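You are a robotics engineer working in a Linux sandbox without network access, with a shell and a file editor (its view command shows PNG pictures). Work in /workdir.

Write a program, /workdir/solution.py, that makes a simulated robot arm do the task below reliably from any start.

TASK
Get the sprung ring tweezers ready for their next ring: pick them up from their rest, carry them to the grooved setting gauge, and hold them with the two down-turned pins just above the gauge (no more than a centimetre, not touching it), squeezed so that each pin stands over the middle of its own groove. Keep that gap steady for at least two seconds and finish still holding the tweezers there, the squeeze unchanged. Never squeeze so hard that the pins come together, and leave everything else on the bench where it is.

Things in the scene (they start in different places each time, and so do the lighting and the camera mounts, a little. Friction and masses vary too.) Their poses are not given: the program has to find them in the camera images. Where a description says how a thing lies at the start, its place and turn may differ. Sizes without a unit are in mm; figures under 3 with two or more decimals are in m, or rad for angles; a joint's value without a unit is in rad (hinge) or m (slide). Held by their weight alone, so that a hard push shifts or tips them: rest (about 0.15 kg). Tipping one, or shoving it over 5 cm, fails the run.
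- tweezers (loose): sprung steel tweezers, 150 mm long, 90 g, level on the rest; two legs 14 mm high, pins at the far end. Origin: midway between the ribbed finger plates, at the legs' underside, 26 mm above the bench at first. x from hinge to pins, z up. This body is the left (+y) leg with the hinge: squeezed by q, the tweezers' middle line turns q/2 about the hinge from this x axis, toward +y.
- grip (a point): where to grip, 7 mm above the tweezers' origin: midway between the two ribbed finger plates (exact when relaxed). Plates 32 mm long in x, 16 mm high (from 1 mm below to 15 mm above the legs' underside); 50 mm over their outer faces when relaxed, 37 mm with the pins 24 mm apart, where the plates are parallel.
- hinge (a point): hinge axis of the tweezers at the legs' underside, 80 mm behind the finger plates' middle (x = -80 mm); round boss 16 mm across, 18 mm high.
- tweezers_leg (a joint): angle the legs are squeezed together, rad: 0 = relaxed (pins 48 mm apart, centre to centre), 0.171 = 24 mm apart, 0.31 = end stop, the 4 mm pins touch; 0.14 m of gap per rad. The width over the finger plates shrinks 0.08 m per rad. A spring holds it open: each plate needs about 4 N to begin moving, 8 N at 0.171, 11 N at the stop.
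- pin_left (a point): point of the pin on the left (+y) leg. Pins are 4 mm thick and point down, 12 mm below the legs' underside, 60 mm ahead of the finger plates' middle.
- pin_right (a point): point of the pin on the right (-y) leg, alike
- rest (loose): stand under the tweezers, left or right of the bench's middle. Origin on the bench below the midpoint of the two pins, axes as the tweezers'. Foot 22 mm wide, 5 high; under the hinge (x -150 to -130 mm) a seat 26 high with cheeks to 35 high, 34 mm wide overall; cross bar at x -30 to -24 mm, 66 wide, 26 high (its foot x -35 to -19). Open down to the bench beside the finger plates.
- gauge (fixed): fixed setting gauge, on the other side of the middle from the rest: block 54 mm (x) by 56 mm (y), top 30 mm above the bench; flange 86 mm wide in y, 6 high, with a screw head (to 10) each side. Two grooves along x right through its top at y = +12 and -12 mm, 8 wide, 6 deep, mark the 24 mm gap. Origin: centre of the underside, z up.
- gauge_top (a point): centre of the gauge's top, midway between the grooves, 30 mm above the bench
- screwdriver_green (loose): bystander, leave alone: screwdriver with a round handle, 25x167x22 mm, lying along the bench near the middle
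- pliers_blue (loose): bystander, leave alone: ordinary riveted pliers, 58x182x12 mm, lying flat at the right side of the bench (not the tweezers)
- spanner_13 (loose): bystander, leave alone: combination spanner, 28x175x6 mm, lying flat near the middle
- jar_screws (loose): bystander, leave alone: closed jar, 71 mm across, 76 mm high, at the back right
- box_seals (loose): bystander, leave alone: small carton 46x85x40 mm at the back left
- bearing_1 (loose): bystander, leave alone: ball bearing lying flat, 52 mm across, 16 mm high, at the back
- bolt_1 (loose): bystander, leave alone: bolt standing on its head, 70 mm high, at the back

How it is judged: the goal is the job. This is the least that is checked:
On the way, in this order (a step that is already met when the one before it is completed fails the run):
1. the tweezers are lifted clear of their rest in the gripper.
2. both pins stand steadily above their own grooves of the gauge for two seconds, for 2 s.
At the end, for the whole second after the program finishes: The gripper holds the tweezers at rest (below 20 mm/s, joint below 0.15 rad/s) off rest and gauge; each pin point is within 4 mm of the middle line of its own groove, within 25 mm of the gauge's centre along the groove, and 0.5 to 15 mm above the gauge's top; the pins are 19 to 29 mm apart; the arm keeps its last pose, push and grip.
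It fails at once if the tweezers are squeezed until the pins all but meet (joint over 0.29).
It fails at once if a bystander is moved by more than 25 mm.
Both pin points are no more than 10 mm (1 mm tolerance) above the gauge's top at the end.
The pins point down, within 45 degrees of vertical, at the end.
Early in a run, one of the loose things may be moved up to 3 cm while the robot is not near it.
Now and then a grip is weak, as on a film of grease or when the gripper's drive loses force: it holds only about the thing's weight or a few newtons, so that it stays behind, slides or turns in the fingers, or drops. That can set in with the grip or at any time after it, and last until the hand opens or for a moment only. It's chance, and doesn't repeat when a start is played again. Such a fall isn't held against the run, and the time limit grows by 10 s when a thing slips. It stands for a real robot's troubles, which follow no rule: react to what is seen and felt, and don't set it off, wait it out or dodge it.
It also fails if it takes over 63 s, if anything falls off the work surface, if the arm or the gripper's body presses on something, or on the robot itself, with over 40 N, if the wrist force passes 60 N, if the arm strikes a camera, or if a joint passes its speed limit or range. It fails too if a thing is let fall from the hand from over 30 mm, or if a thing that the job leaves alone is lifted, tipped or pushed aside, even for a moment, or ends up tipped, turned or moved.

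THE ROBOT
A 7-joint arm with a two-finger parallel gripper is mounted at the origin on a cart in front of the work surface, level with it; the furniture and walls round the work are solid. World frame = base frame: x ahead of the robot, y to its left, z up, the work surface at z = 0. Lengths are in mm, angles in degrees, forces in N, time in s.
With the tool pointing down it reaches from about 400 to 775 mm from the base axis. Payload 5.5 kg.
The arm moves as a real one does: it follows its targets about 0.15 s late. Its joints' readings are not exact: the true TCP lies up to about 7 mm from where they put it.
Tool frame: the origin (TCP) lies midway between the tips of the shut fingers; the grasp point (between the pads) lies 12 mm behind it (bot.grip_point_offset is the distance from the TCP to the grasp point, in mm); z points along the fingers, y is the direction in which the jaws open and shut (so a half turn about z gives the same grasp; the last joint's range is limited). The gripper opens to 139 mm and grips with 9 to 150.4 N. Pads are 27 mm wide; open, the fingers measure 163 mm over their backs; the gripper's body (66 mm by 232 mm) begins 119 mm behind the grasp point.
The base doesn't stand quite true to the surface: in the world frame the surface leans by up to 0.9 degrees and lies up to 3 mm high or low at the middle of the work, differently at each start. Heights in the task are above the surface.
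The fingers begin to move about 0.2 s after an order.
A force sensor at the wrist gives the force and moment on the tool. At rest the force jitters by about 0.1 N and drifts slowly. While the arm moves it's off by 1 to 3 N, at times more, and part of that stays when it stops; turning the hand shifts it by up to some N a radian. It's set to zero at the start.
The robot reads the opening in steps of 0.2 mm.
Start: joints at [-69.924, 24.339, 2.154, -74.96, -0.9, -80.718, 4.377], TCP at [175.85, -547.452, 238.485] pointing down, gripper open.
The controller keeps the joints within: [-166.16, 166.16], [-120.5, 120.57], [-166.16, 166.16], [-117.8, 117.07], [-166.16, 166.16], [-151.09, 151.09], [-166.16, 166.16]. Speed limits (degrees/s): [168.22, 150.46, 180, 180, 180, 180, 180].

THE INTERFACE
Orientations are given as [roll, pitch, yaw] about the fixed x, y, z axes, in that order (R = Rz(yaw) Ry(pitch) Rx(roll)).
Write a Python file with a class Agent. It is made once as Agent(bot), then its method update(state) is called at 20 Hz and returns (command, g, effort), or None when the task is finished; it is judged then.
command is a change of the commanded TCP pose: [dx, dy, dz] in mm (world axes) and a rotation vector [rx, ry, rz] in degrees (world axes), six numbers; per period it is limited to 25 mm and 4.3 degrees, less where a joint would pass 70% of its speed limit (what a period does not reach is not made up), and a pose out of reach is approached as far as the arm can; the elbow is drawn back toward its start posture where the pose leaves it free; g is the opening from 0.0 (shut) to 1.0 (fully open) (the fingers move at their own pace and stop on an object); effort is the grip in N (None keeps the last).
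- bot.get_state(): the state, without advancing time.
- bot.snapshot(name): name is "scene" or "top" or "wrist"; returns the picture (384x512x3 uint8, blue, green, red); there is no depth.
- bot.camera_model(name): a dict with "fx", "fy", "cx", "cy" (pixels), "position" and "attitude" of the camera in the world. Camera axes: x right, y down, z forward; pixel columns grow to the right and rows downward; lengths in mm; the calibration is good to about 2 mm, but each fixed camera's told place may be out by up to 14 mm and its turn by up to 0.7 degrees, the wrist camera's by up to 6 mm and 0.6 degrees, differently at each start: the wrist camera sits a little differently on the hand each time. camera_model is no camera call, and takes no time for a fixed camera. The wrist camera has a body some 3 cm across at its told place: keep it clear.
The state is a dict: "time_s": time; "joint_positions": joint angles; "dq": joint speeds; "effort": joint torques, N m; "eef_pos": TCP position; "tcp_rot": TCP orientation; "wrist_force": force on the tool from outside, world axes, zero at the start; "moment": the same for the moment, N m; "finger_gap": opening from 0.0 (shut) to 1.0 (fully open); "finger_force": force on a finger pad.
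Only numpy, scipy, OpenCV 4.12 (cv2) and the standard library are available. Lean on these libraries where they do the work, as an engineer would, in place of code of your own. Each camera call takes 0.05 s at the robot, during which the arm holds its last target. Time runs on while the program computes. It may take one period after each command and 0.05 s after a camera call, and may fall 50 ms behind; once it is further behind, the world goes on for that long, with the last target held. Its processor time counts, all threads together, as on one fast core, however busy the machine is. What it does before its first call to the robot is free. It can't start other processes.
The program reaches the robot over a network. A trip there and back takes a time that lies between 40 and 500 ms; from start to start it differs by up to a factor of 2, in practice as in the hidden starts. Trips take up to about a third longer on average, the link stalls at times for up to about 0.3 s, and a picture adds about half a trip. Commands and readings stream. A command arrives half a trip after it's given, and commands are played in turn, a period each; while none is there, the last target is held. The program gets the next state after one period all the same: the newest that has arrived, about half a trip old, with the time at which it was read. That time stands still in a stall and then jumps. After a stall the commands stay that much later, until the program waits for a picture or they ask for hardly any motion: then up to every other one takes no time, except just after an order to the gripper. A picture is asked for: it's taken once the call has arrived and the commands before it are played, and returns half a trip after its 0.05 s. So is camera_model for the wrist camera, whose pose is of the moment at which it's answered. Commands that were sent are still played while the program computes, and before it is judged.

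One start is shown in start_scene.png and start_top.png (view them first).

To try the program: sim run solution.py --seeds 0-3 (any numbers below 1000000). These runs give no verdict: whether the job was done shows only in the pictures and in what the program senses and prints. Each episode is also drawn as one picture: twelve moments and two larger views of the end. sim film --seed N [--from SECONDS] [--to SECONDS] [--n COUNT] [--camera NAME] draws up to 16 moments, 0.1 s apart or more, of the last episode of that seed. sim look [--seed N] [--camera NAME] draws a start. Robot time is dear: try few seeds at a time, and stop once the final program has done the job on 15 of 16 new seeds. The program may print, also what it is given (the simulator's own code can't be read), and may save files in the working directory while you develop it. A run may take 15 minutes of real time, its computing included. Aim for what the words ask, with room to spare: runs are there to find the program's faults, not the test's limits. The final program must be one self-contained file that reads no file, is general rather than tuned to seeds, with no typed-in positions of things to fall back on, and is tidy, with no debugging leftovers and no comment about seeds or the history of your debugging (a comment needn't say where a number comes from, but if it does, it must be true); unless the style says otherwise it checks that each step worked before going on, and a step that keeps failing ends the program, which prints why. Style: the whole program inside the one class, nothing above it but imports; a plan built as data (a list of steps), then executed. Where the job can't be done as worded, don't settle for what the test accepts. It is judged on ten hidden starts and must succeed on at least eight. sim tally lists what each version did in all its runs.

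View /workdir/start_scene.png

View /workdir/start_top.png

```bash
cd /workdir; ls -la; sim --help; sim run --help; sim look --help; sim film --help; nproc; python3 -V
```

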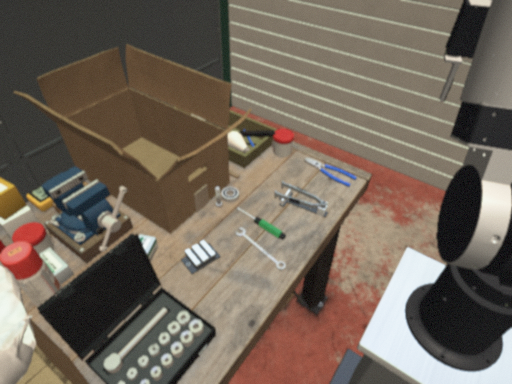

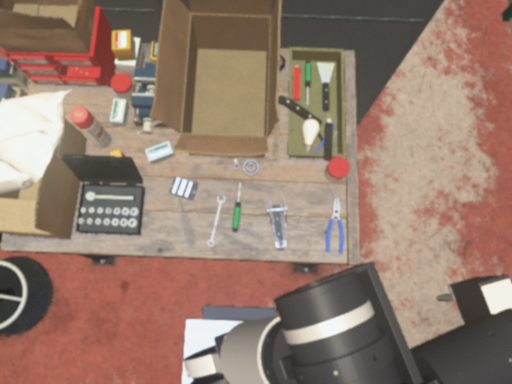

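```text
total 612
drwxr-xr-x  3 agent agent   4096 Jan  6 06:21 .
drwxr-xr-x 23 root  root    4096 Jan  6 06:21 ..
drwxr-xr-x  2 agent agent   4096 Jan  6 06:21 pics
-rw-r--r--  1 agent agent 340516 Jan  1  1970 start_scene.png
-rw-r--r--  1 agent agent 268499 Jan  1  1970 start_top.png
usage: sim [-h] {run,look,film,tally} ...

positional arguments:
  {run,look,film,tally}

options:
  -h, --help            show this help message and exit
usage: sim run [-h] [--seeds SEEDS] [--film] program

positional arguments:
  program

options:
  -h, --help     show this help message and exit
  --seeds SEEDS
  --film
usage: sim look [-h] [--seed SEED] [--camera CAMERA]

options:
  -h, --help       show this help message and exit
  --seed SEED
  --camera CAMERA
usage: sim film [-h] [--seed SEED] [--from START] [--to STOP] [--n N]
                [--camera CAMERA]

options:
  -h, --help       show this help message and exit
  --seed SEED
  --from START
  --to STOP
  --n N
  --camera CAMERA
4
Python 3.13.15
```

```bash
cd /workdir; for s in 1 2 3 4 5 6; do sim look --seed $s --camera top; done; sim look --seed 1 --camera wrist;  sim look --seed 1 --camera scene; ls pics; sim tally
```

```text
picture: /workdir/pics/look_1.png
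picture: /workdir/pics/look_2.png
picture: /workdir/pics/look_3.png
picture: /workdir/pics/look_4.png
picture: /workdir/pics/look_5.png
picture: /workdir/pics/look_6.png
picture: /workdir/pics/look_7.png
picture: /workdir/pics/look_8.png
look_1.png
look_2.png
look_3.png
look_4.png
look_5.png
look_6.png
look_7.png
look_8.png
no runs yet
```

```bash
cd /workdir; python3 -c "
import cv2,numpy as np
I=[cv2.imread(f'pics/look_{i}.png') for i in range(1,9)]
print([i.shape for i in I])
cv2.imwrite('m.png',np.vstack([np.hstack(I[:3]),np.hstack(I[3:6]),np.hstack(I[6:]+[I[0]*0])]))"
```

View /workdir/m.png

```text
[(384, 512, 3), (384, 512, 3), (384, 512, 3), (384, 512, 3), (384, 512, 3), (384, 512, 3), (384, 512, 3), (384, 512, 3)]
```

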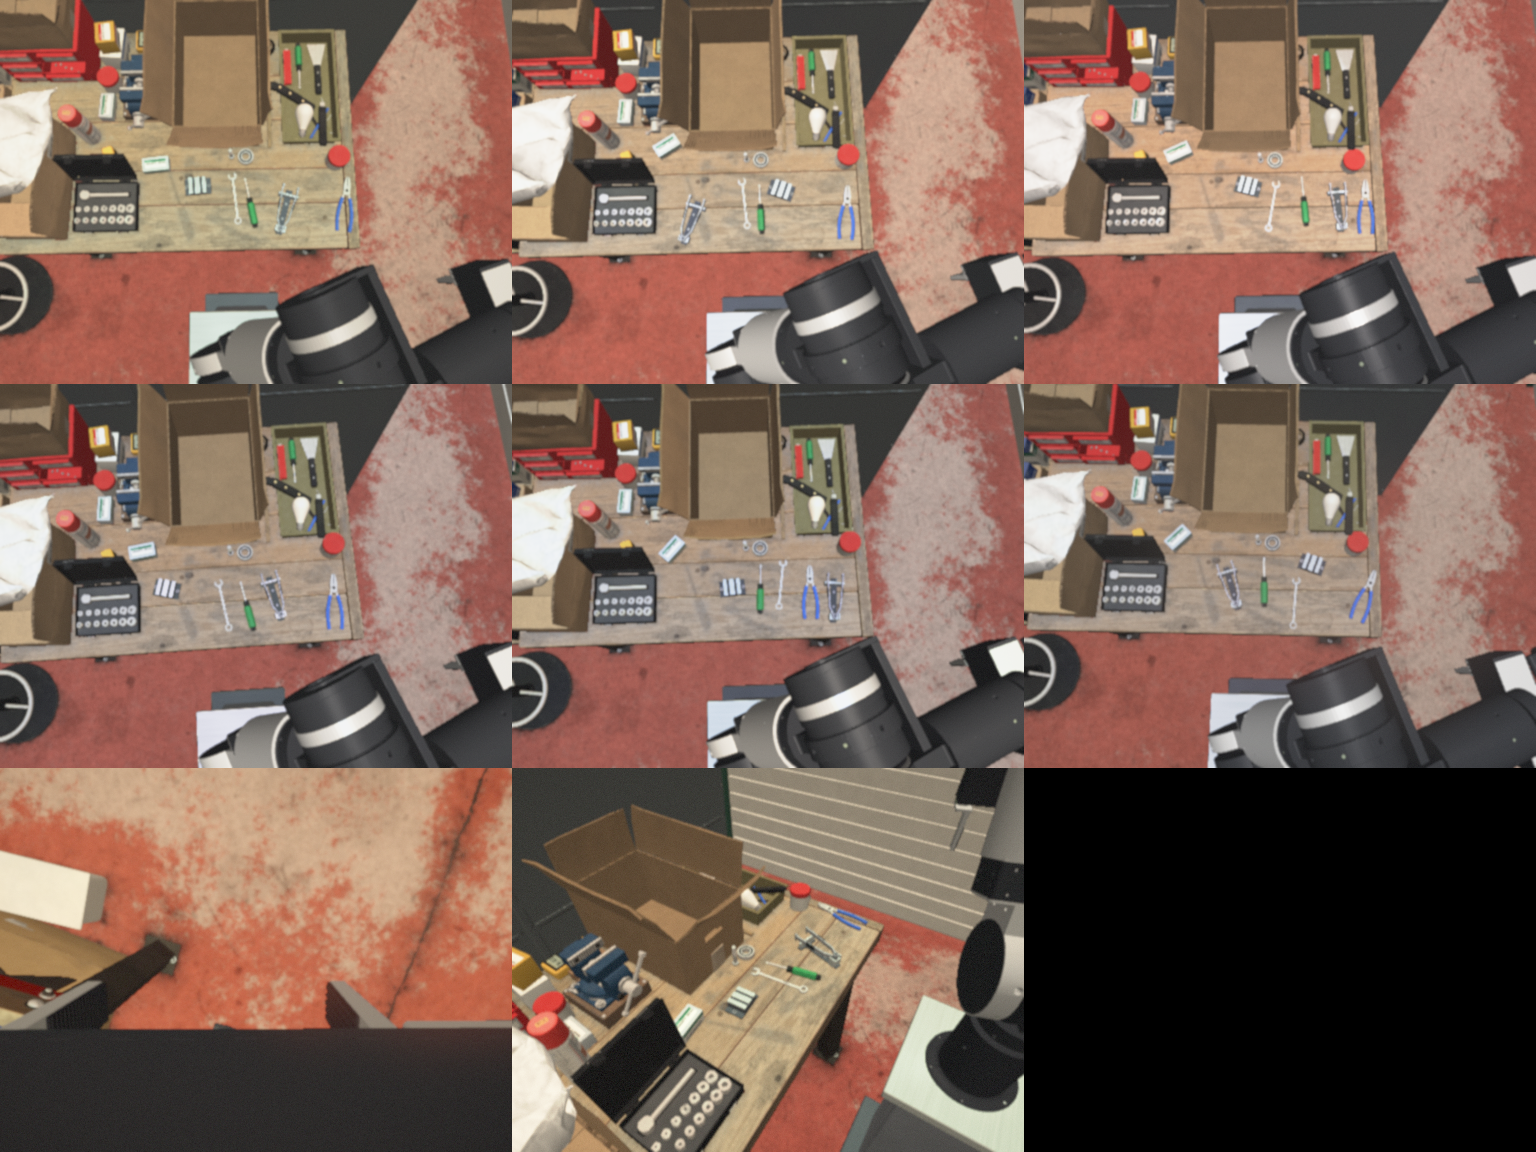

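```bash
cd /workdir; mkdir -p d; cat > p0.py <<'E'
import numpy as np, cv2
from scipy.spatial.transform import Rotation as R
class Agent:
    def __init__(s,bot):
        s.bot=bot
        st=bot.get_state(); print(st)
        print(bot.grip_point_offset, [a for a in dir(bot) if a[0]!='_'])
        for c in ('top','scene','wrist'):
            print(c,bot.camera_model(c))
        Rt=R.from_euler('xyz',st['tcp_rot'],degrees=True) if len(st['tcp_rot'])==3 else None
        m=bot.camera_model('wrist')
        print(Rt.as_matrix())
        print(Rt.inv().apply(np.array(m['position'])-st['eef_pos']))
        print((Rt.inv()*R.from_euler('xyz',m['attitude'],degrees=True)).as_matrix())
        print(bot.get_state()['time_s'])
    def update(s,st):
        return None
E
sim run p0.py --seeds 1
```

```text
seed 1: ran (1.47 s)
  peaks (forces smoothed over 0.04 s; joint_speed as a share of its limit): {'wrist_N': 0.04, 'joint_speed': 0.0}
  printed:
    {'time_s': 0.0, 'joint_positions': array([-69.92388734,  24.37395195,   2.15804101, -74.96291074,
            -0.89028422, -80.71802334,   4.37671001]), 'dq': array([-0.17621945, -0.00747688,  0.21470442,  0.19730123,  0.12705862,
            0.15496324,  0.08545853]), 'effort': array([ 6.89788450e-01, -6.14078830e+01, -2.70788119e+00,  2.87942924e+01,
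           -1.77986207e+00,  8.55440552e-02,  4.12732661e-03]), 'eef_pos': array([ 175.92519582, -547.34793043,  238.10572037]), 'tcp_rot': array([-1.79991072e+02,  3.92689670e-02, -7.21905356e+01]), 'wrist_force': array([0., 0., 0.]), 'moment': array([ 0.00626314, -0.01432977,  0.00423961]), 'finger_force': 0.0, 'finger_gap': 0.9996106705118963}
    11.5 ['IKError', 'camera_model', 'get_state', 'grip_point_offset', 'snapshot']
    top {'fx': 412.5188498494574, 'fy': 412.5188498494574, 'cx': 245.64493612147052, 'cy': 192.94417187933513, 'position': array([ 283.61032699,   -3.5181762 , 1334.05186222]), 'attitude': array([-1.70186084e+02,  5.20579480e-02, -9.10731102e+01])}
    scene {'fx': 345.00079101122446, 'fy': 345.00079101122446, 'cx': 255.5258467332305, 'cy': 192.1259200410796, 'position': array([205.93099115, 560.00604068, 742.50774363]), 'attitude': array([-136.73514653,   -0.24302518, -147.30759079])}
    wrist {'fx': 389.32306756618925, 'fy': 389.32306756618925, 'cx': 251.38092190498955, 'cy': 195.3000492172153, 'position': array([ 178.55059921, -618.33496904,  479.24492296]), 'attitude': array([ 1.69000645e+02,  3.34377114e-02, -1.62240213e+02])}
    [[ 3.05852507e-01 -9.52078904e-01 -6.12739861e-05]
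     [-9.52078660e-01 -3.05852474e-01  7.00185575e-04]
     [-6.85372715e-04 -1.55815859e-04 -9.99999753e-01]]
    [  68.22539818   19.1743656  -241.19306135]
    [[-8.66780892e-04 -9.81761323e-01 -1.90115632e-01]
     [ 9.99999532e-01 -7.69448133e-04 -5.85780712e-04]
     [ 4.28812729e-04 -1.90116051e-01  9.81761531e-01]]
    0.1417
1 run
```

```bash
cd /workdir; python3 -c "
import cv2,numpy as np
a=cv2.imread('pics/look_1.png')[0:260,60:380];b=cv2.imread('pics/look_8.png')[20:280,0:400]
cv2.imwrite('m.png',cv2.resize(np.vstack([np.pad(a,((0,0),(0,80),(0,0))),b]),None,fx=3,fy=3,interpolation=cv2.INTER_CUBIC))"
```

View /workdir/m.png

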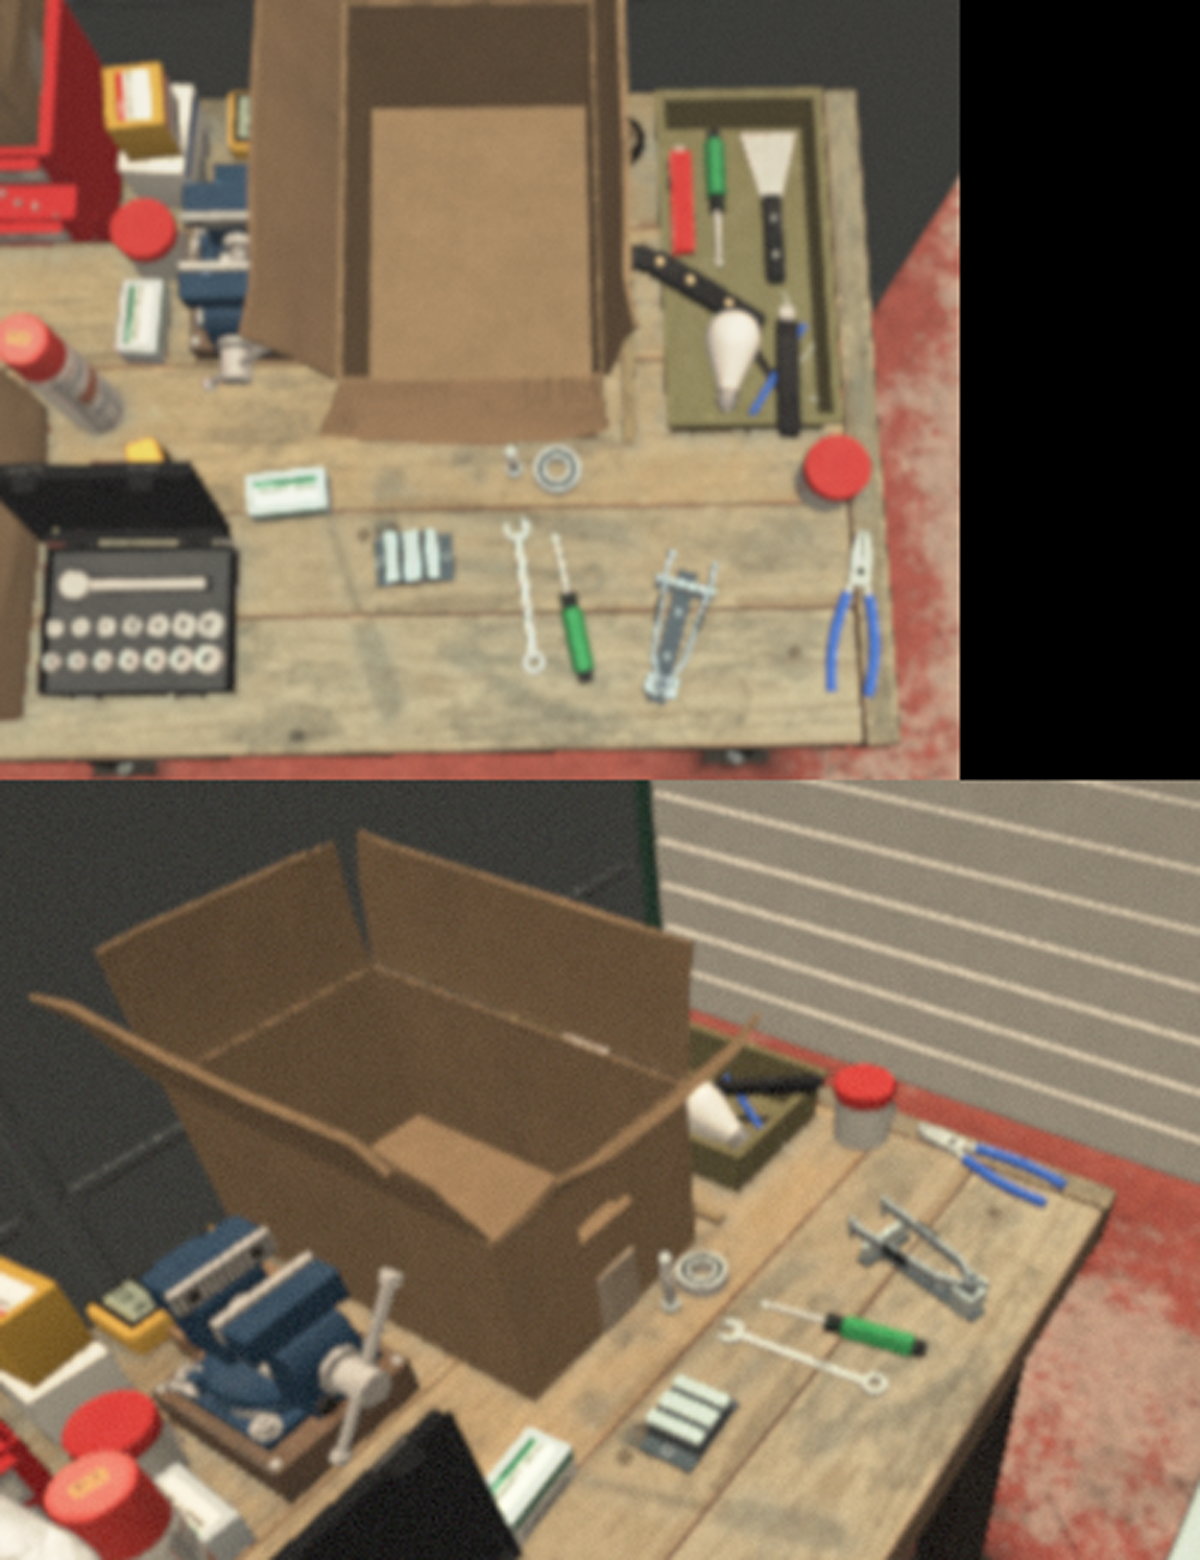

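```bash
cd /workdir; cat > t.py <<'E'
import numpy as np
from scipy.spatial.transform import Rotation as R
top={'fx': 412.5188498494574,'cx': 245.64493612147052, 'cy': 192.94417187933513, 'position': ([ 283.61032699,   -3.5181762 , 1334.05186222]), 'attitude': ([-1.70186084e+02,  5.20579480e-02, -9.10731102e+01])}
sc={'fx': 345.00079101122446, 'cx': 255.5258467332305, 'cy': 192.1259200410796, 'position': ([205.93099115, 560.00604068, 742.50774363]), 'attitude': ([-136.73514653,   -0.24302518, -147.30759079])}
def ray(c,u,v):
    d=R.from_euler('xyz',c['attitude'],degrees=True).apply([(u-c['cx'])/c['fx'],(v-c['cy'])/c['fx'],1]);return np.array(c['position']),d/np.linalg.norm(d)
def tri(a,b):
    p,d=ray(top,a[0]/3+60,a[1]/3);q,e=ray(sc,b[0]/3,(b[1]-780)/3+20)
    t=np.linalg.lstsq(np.c_[d,-e],q-p,rcond=None)[0];return (p+t[0]*d).round(),(q+t[1]*e).round()
print(tri((607,430),(757,1015)));print(tri((322,432),(620,1130)));print(tri((340,375),(495,1243)));print(tri((322,432),(555,1180)))
print('gauge',tri((412,556),(688,1410)));print('hinge',tri((661,683),(970,1285)));print('bolt',tri((511,453),(665,1257)))
for u,v in [(412,556),(695,560),(661,683),(140,465),(235,545),(235,690),(890,740)]:
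    p,d=ray(top,u/3+60,v/3);print((p+d*(30-p[2])/d[2]).round())
E
python3 t.py
```

```text
(array([594., -52., 295.]), array([603., -48., 297.]))
(array([579., 185., 353.]), array([559., 175., 345.]))
(array([680., 197., 204.]), array([679., 196., 203.]))
(array([595., 195., 301.]), array([600., 198., 303.]))
gauge (array([535., 147.,  41.]), array([544., 151.,  43.]))
hinge (array([ 395., -113.,   44.]), array([ 406., -110.,   45.]))
bolt (array([636.,  39.,  78.]), array([644.,  43.,  81.]))
[537. 148.  30.]
[ 527. -155.   30.]
[ 396. -114.   30.]
[643. 444.  30.]
[553. 339.  30.]
[397. 335.  30.]
[ 332. -352.   30.]
```

```bash
cd /workdir; cat > base.py <<'E'
import numpy as np, cv2, pickle
from scipy.spatial.transform import Rotation as R
class Agent:
    def __init__(s,bot):
        s.bot=bot; s.st=bot.get_state(); s.p=np.array(s.st['eef_pos']); s.r=R.from_euler('xyz',s.st['tcp_rot'],degrees=True)
        s.g=1.0; s.eff=20; s.gen=s.main(); s.log=[]; s.shots=[]
    def update(s,st):
        s.st=st; s.log.append((st,s.p.copy(),s.g))
        c=next(s.gen,None)
        if c is None:
            pickle.dump((s.shots,s.log),open(f'd/{s.name}.pkl','wb')); return None
        return c,s.g,s.eff
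    def wait(s,n):
        for i in range(n): yield np.zeros(6)
    def move(s,p,yaw,v=250,pitch=0):
        r=R.from_euler('xyz',[180,pitch,yaw],degrees=True); d=np.array(p)-s.p; w=(r*s.r.inv()).as_rotvec(degrees=True)
        n=int(max(np.linalg.norm(d)/v,np.linalg.norm(w)/45,0.3)*1.5*20)
        u=np.linspace(0,1,n+1); u=u*u*(3-2*u)
        for k in np.diff(u):
            s.p=s.p+k*d; yield np.r_[d*k,w*k]
        s.r=r
    def shot(s,cam='wrist'):
        yield from s.wait(8)
        t=s.st['time_s']
        im=s.bot.snapshot(cam); m=s.bot.camera_model(cam)
        yield from s.wait(1)
        s.shots.append((cam,im,m,s.bot.get_state()))
        print(len(s.shots)-1,cam,round(t,2),round(s.st['time_s'],2),s.p.round(1),s.st['eef_pos'].round(1),s.st['joint_positions'].round(1),round(s.st['finger_gap']*139,1),s.st['wrist_force'].round(1),s.st['moment'].round(3),s.st['finger_force'])
E
cat base.py > p1.py; cat >> p1.py <<'E'
    name='p1'
    def main(s):
        yield from s.shot('top'); yield from s.shot('scene')
        s.g=0.6
        yield from s.move([430,-125,150],-17); yield from s.shot()
        yield from s.move([420,-120,70],-17); yield from s.shot()
        yield from s.move([470,-137,70],-17); yield from s.shot()
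        yield from s.move([470,150,80],0); yield from s.shot()
        s.g=0.0
        yield from s.move([470,150,45],0); yield from s.wait(10); yield from s.shot()
E
sim run p1.py --seeds 1
cat > show.py <<'E'
import pickle,sys,cv2,numpy as np
S,L=pickle.load(open(f'd/{sys.argv[1]}.pkl','rb'))
ids=[int(a) for a in sys.argv[2].split(',')]
f=float(sys.argv[3]) if len(sys.argv)>3 else 2
I=[cv2.resize(S[i][1][:290],None,fx=f,fy=f,interpolation=cv2.INTER_CUBIC) for i in ids]
if len(I)%2:I.append(I[0]*0)
cv2.imwrite('m.png',np.vstack([np.hstack(I[i:i+2]) for i in range(0,len(I),2)]))
E
python3 show.py p1 2,3,4,5,6
```

View /workdir/m.png

```text
seed 1: ran (12.9 s)
  peaks (forces smoothed over 0.04 s; joint_speed as a share of its limit): {'wrist_N': 2.86, 'joint_speed': 0.21}
  printed:
    0 top 0.35 0.62 [ 175.9 -547.3  238.1] [ 175.9 -547.4  238.1] [-69.9  24.4   2.2 -75.   -0.9 -80.7   4.4] 138.9 [-0. -0.  0.] [0.003 0.003 0.023] 0.0
    1 scene 1.0 1.22 [ 175.9 -547.3  238.1] [ 175.9 -547.4  238.1] [-69.9  24.4   2.2 -75.   -0.9 -80.7   4.4] 138.9 [-0. -0.  0.] [-0.013 -0.009  0.001] 0.0
    2 wrist 4.63 5.02 [ 430. -125.  150.] [ 430.1 -125.1  150.3] [ -17.9   11.8    7.7 -106.6   -1.8  -61.8    7.4] 83.4 [2.2 4.6 0.2] [0.03  0.007 0.09 ] 0.0
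    3 wrist 5.88 6.19 [ 420. -120.   70.] [ 420.4 -120.2   71.3] [ -12.9   17.4    2.2 -113.2   -0.9  -49.2    6.8] 83.4 [2.2 5.1 0. ] [0.02  0.022 0.101] 0.0
    4 wrist 7.06 7.37 [ 470. -137.   70.] [ 470.3 -137.1   71.2] [ -12.7   23.     1.1 -104.7   -0.5  -52.2    5.6] 83.4 [2.  4.6 0.2] [0.029 0.014 0.096] 0.0
    5 wrist 9.48 9.79 [470. 150.  80.] [469.9 149.6  80.3] [  19.4   22.2    3.4 -104.1   -1.6  -53.7   23.5] 83.4 [1.8 6.3 0.4] [0.033 0.008 0.11 ] 0.0
    6 wrist 11.18 11.49 [470. 150.  45.] [470.4 150.1  45.4] [ 2.220e+01  2.580e+01 -3.000e-01 -1.052e+02  1.000e-01 -4.890e+01
      2.190e+01] 0.5 [ 2.2  6.2 -0.2] [0.017 0.01  0.095] 0.0
seed 1 drawn, picture: /workdir/pics/film_2_1.png
1 run
```

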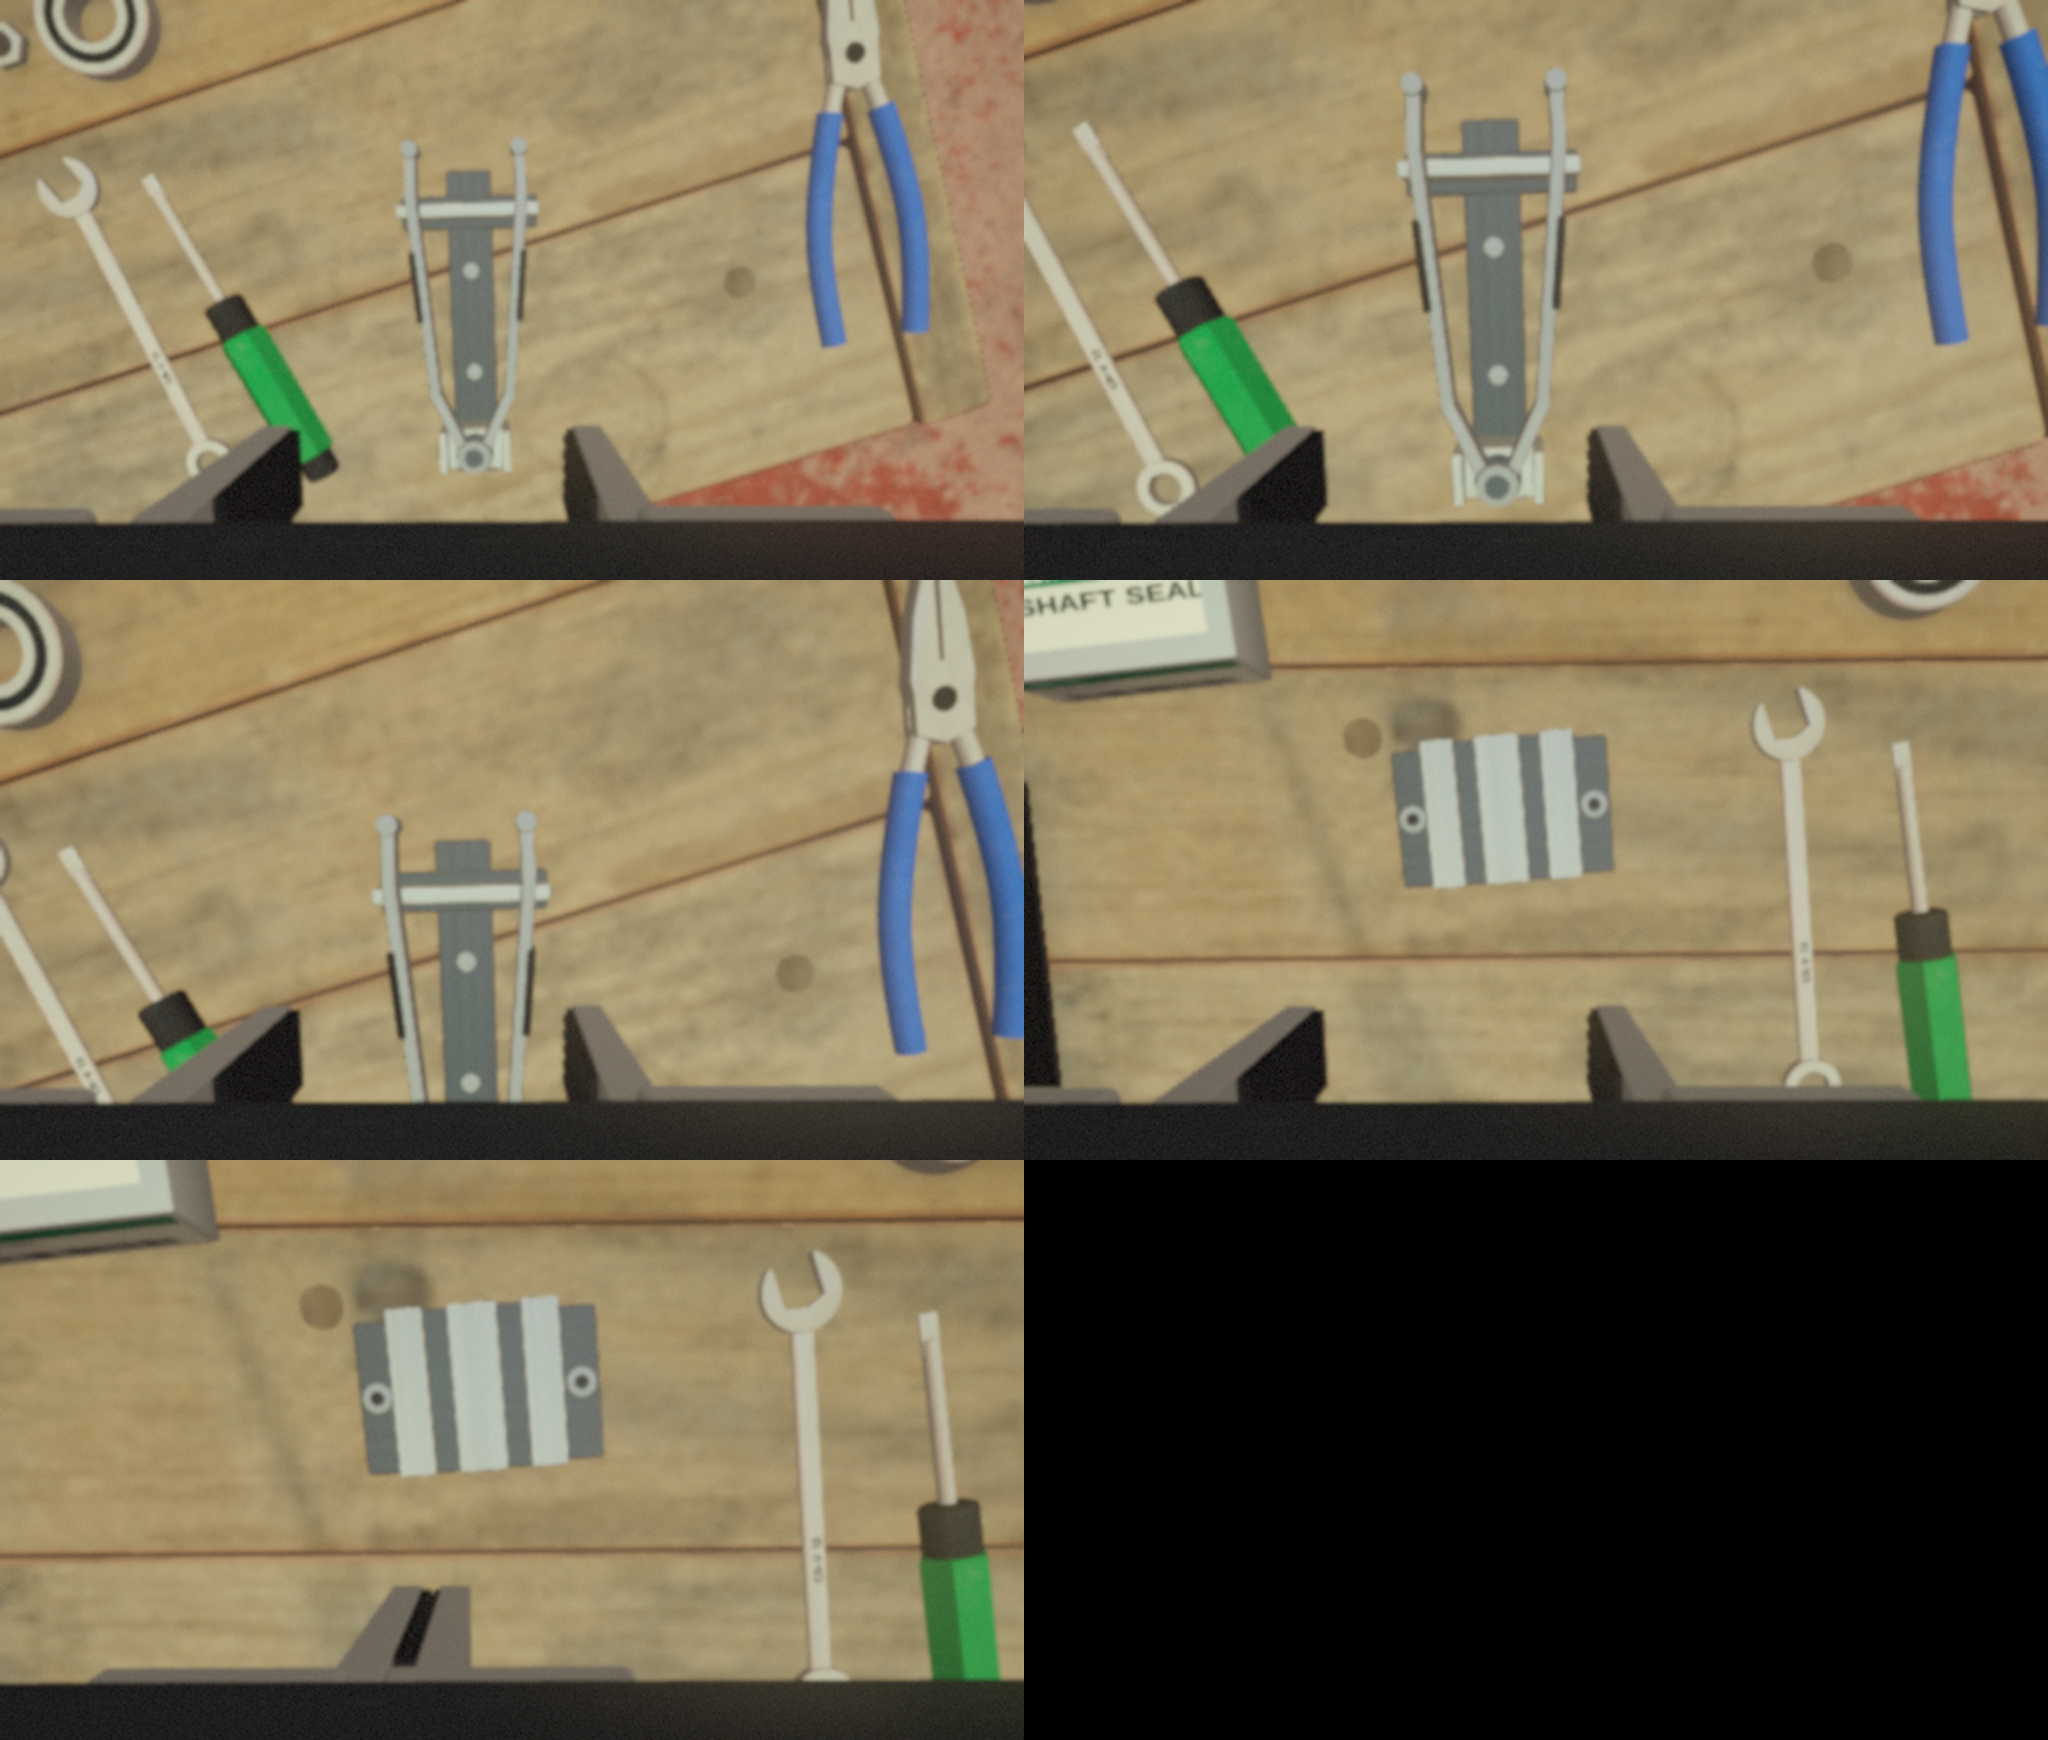

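```bash
cd /workdir; cat > t2.py <<'E'
import pickle,cv2,numpy as np
from scipy.spatial.transform import Rotation as R
S,L=pickle.load(open('d/p1.pkl','rb'))
def rect(i,c,yaw,z,hx,hy,s):
    _,im,m,_=S[i]
    X,Y=np.meshgrid(np.arange(hx,-hx,-1/s),np.arange(hy,-hy,-1/s),indexing='ij')
    P=R.from_euler('z',yaw,degrees=True).apply(np.c_[X.ravel(),Y.ravel(),0*X.ravel()])+[c[0],c[1],z]
    Q=R.from_euler('xyz',m['attitude'],degrees=True).inv().apply(P-m['position'])
    u=(Q[:,0]/Q[:,2]*m['fx']+m['cx']).reshape(X.shape).astype('f');v=(Q[:,1]/Q[:,2]*m['fy']+m['cy']).reshape(X.shape).astype('f')
    o=cv2.remap(im,u,v,cv2.INTER_CUBIC)
    o=np.clip((o.astype('f')-40)*1.4,0,255).astype('u1')
    for k in range(0,2*hx,10): o[k*s,::6]=(0,0,255)
    for k in range(0,2*hy,10): o[::6,k*s]=(0,0,255)
    return o
def back(i,u,v,z):
    m=S[i][2];d=R.from_euler('xyz',m['attitude'],degrees=True).apply([(u-m['cx'])/m['fx'],(v-m['cy'])/m['fy'],1]);return m['position']+d*(z-m['position'][2])/d[2]
for z in (35,40,45):
  a,b,h=back(3,(1411-1024)/2,83/2,z),back(3,(1556-1024)/2,78/2,z),back(3,(1496-1024)/2,486/2,z+4)
  print(z,np.linalg.norm(a-b),np.linalg.norm(((a+b)/2-h)[:2]))
a,b,h=back(3,(1411-1024)/2,83/2,40),back(3,(1556-1024)/2,78/2,40),back(3,(1496-1024)/2,486/2,44)
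d=(a+b)/2-h;yaw=np.degrees(np.arctan2(d[1],d[0]));c=h+d*80/140;print(c,yaw)
A=rect(3,c,yaw,40,100,50,8)
g=back(6,478/2,(1386-1160)/2,30);print(g)
B=rect(6,g,3,30,50,60,8)
F=cv2.resize(S[4][1][190:270,100:340],None,fx=4,fy=4,interpolation=cv2.INTER_CUBIC)
G=cv2.resize(S[6][1][190:270,100:340],None,fx=4,fy=4,interpolation=cv2.INTER_CUBIC)
B=np.vstack([B,F,G,np.zeros((160,960,3),'u1')])
cv2.imwrite('m.png',np.hstack([A,B]))
E
python3 t2.py
```

View /workdir/m.png

```bash
cd /workdir; mkdir -p tops; for s in $(seq 0 31); do f=$(sim look --seed $s --camera top | awk '{print $2}'); cp $f tops/$s.png; done; python3 -c "
import cv2,numpy as np
I=[cv2.resize(cv2.imread(f'tops/{i}.png')[130:270,120:380],None,fx=1.8,fy=1.8,interpolation=cv2.INTER_CUBIC) for i in range(32)]
cv2.imwrite('m2.png',np.vstack([np.hstack(I[i:i+4]) for i in range(0,32,4)]))"
```

View /workdir/m2.png

```text
35 48.99610865325088 141.4508161807915
40 48.11431591715387 138.8820960600687
45 47.23252318105691 136.31337603266778
[ 476.69695791 -143.80890101   41.71428571] -15.692245863234675
[542.98112776 139.03011004  30.        ]
```

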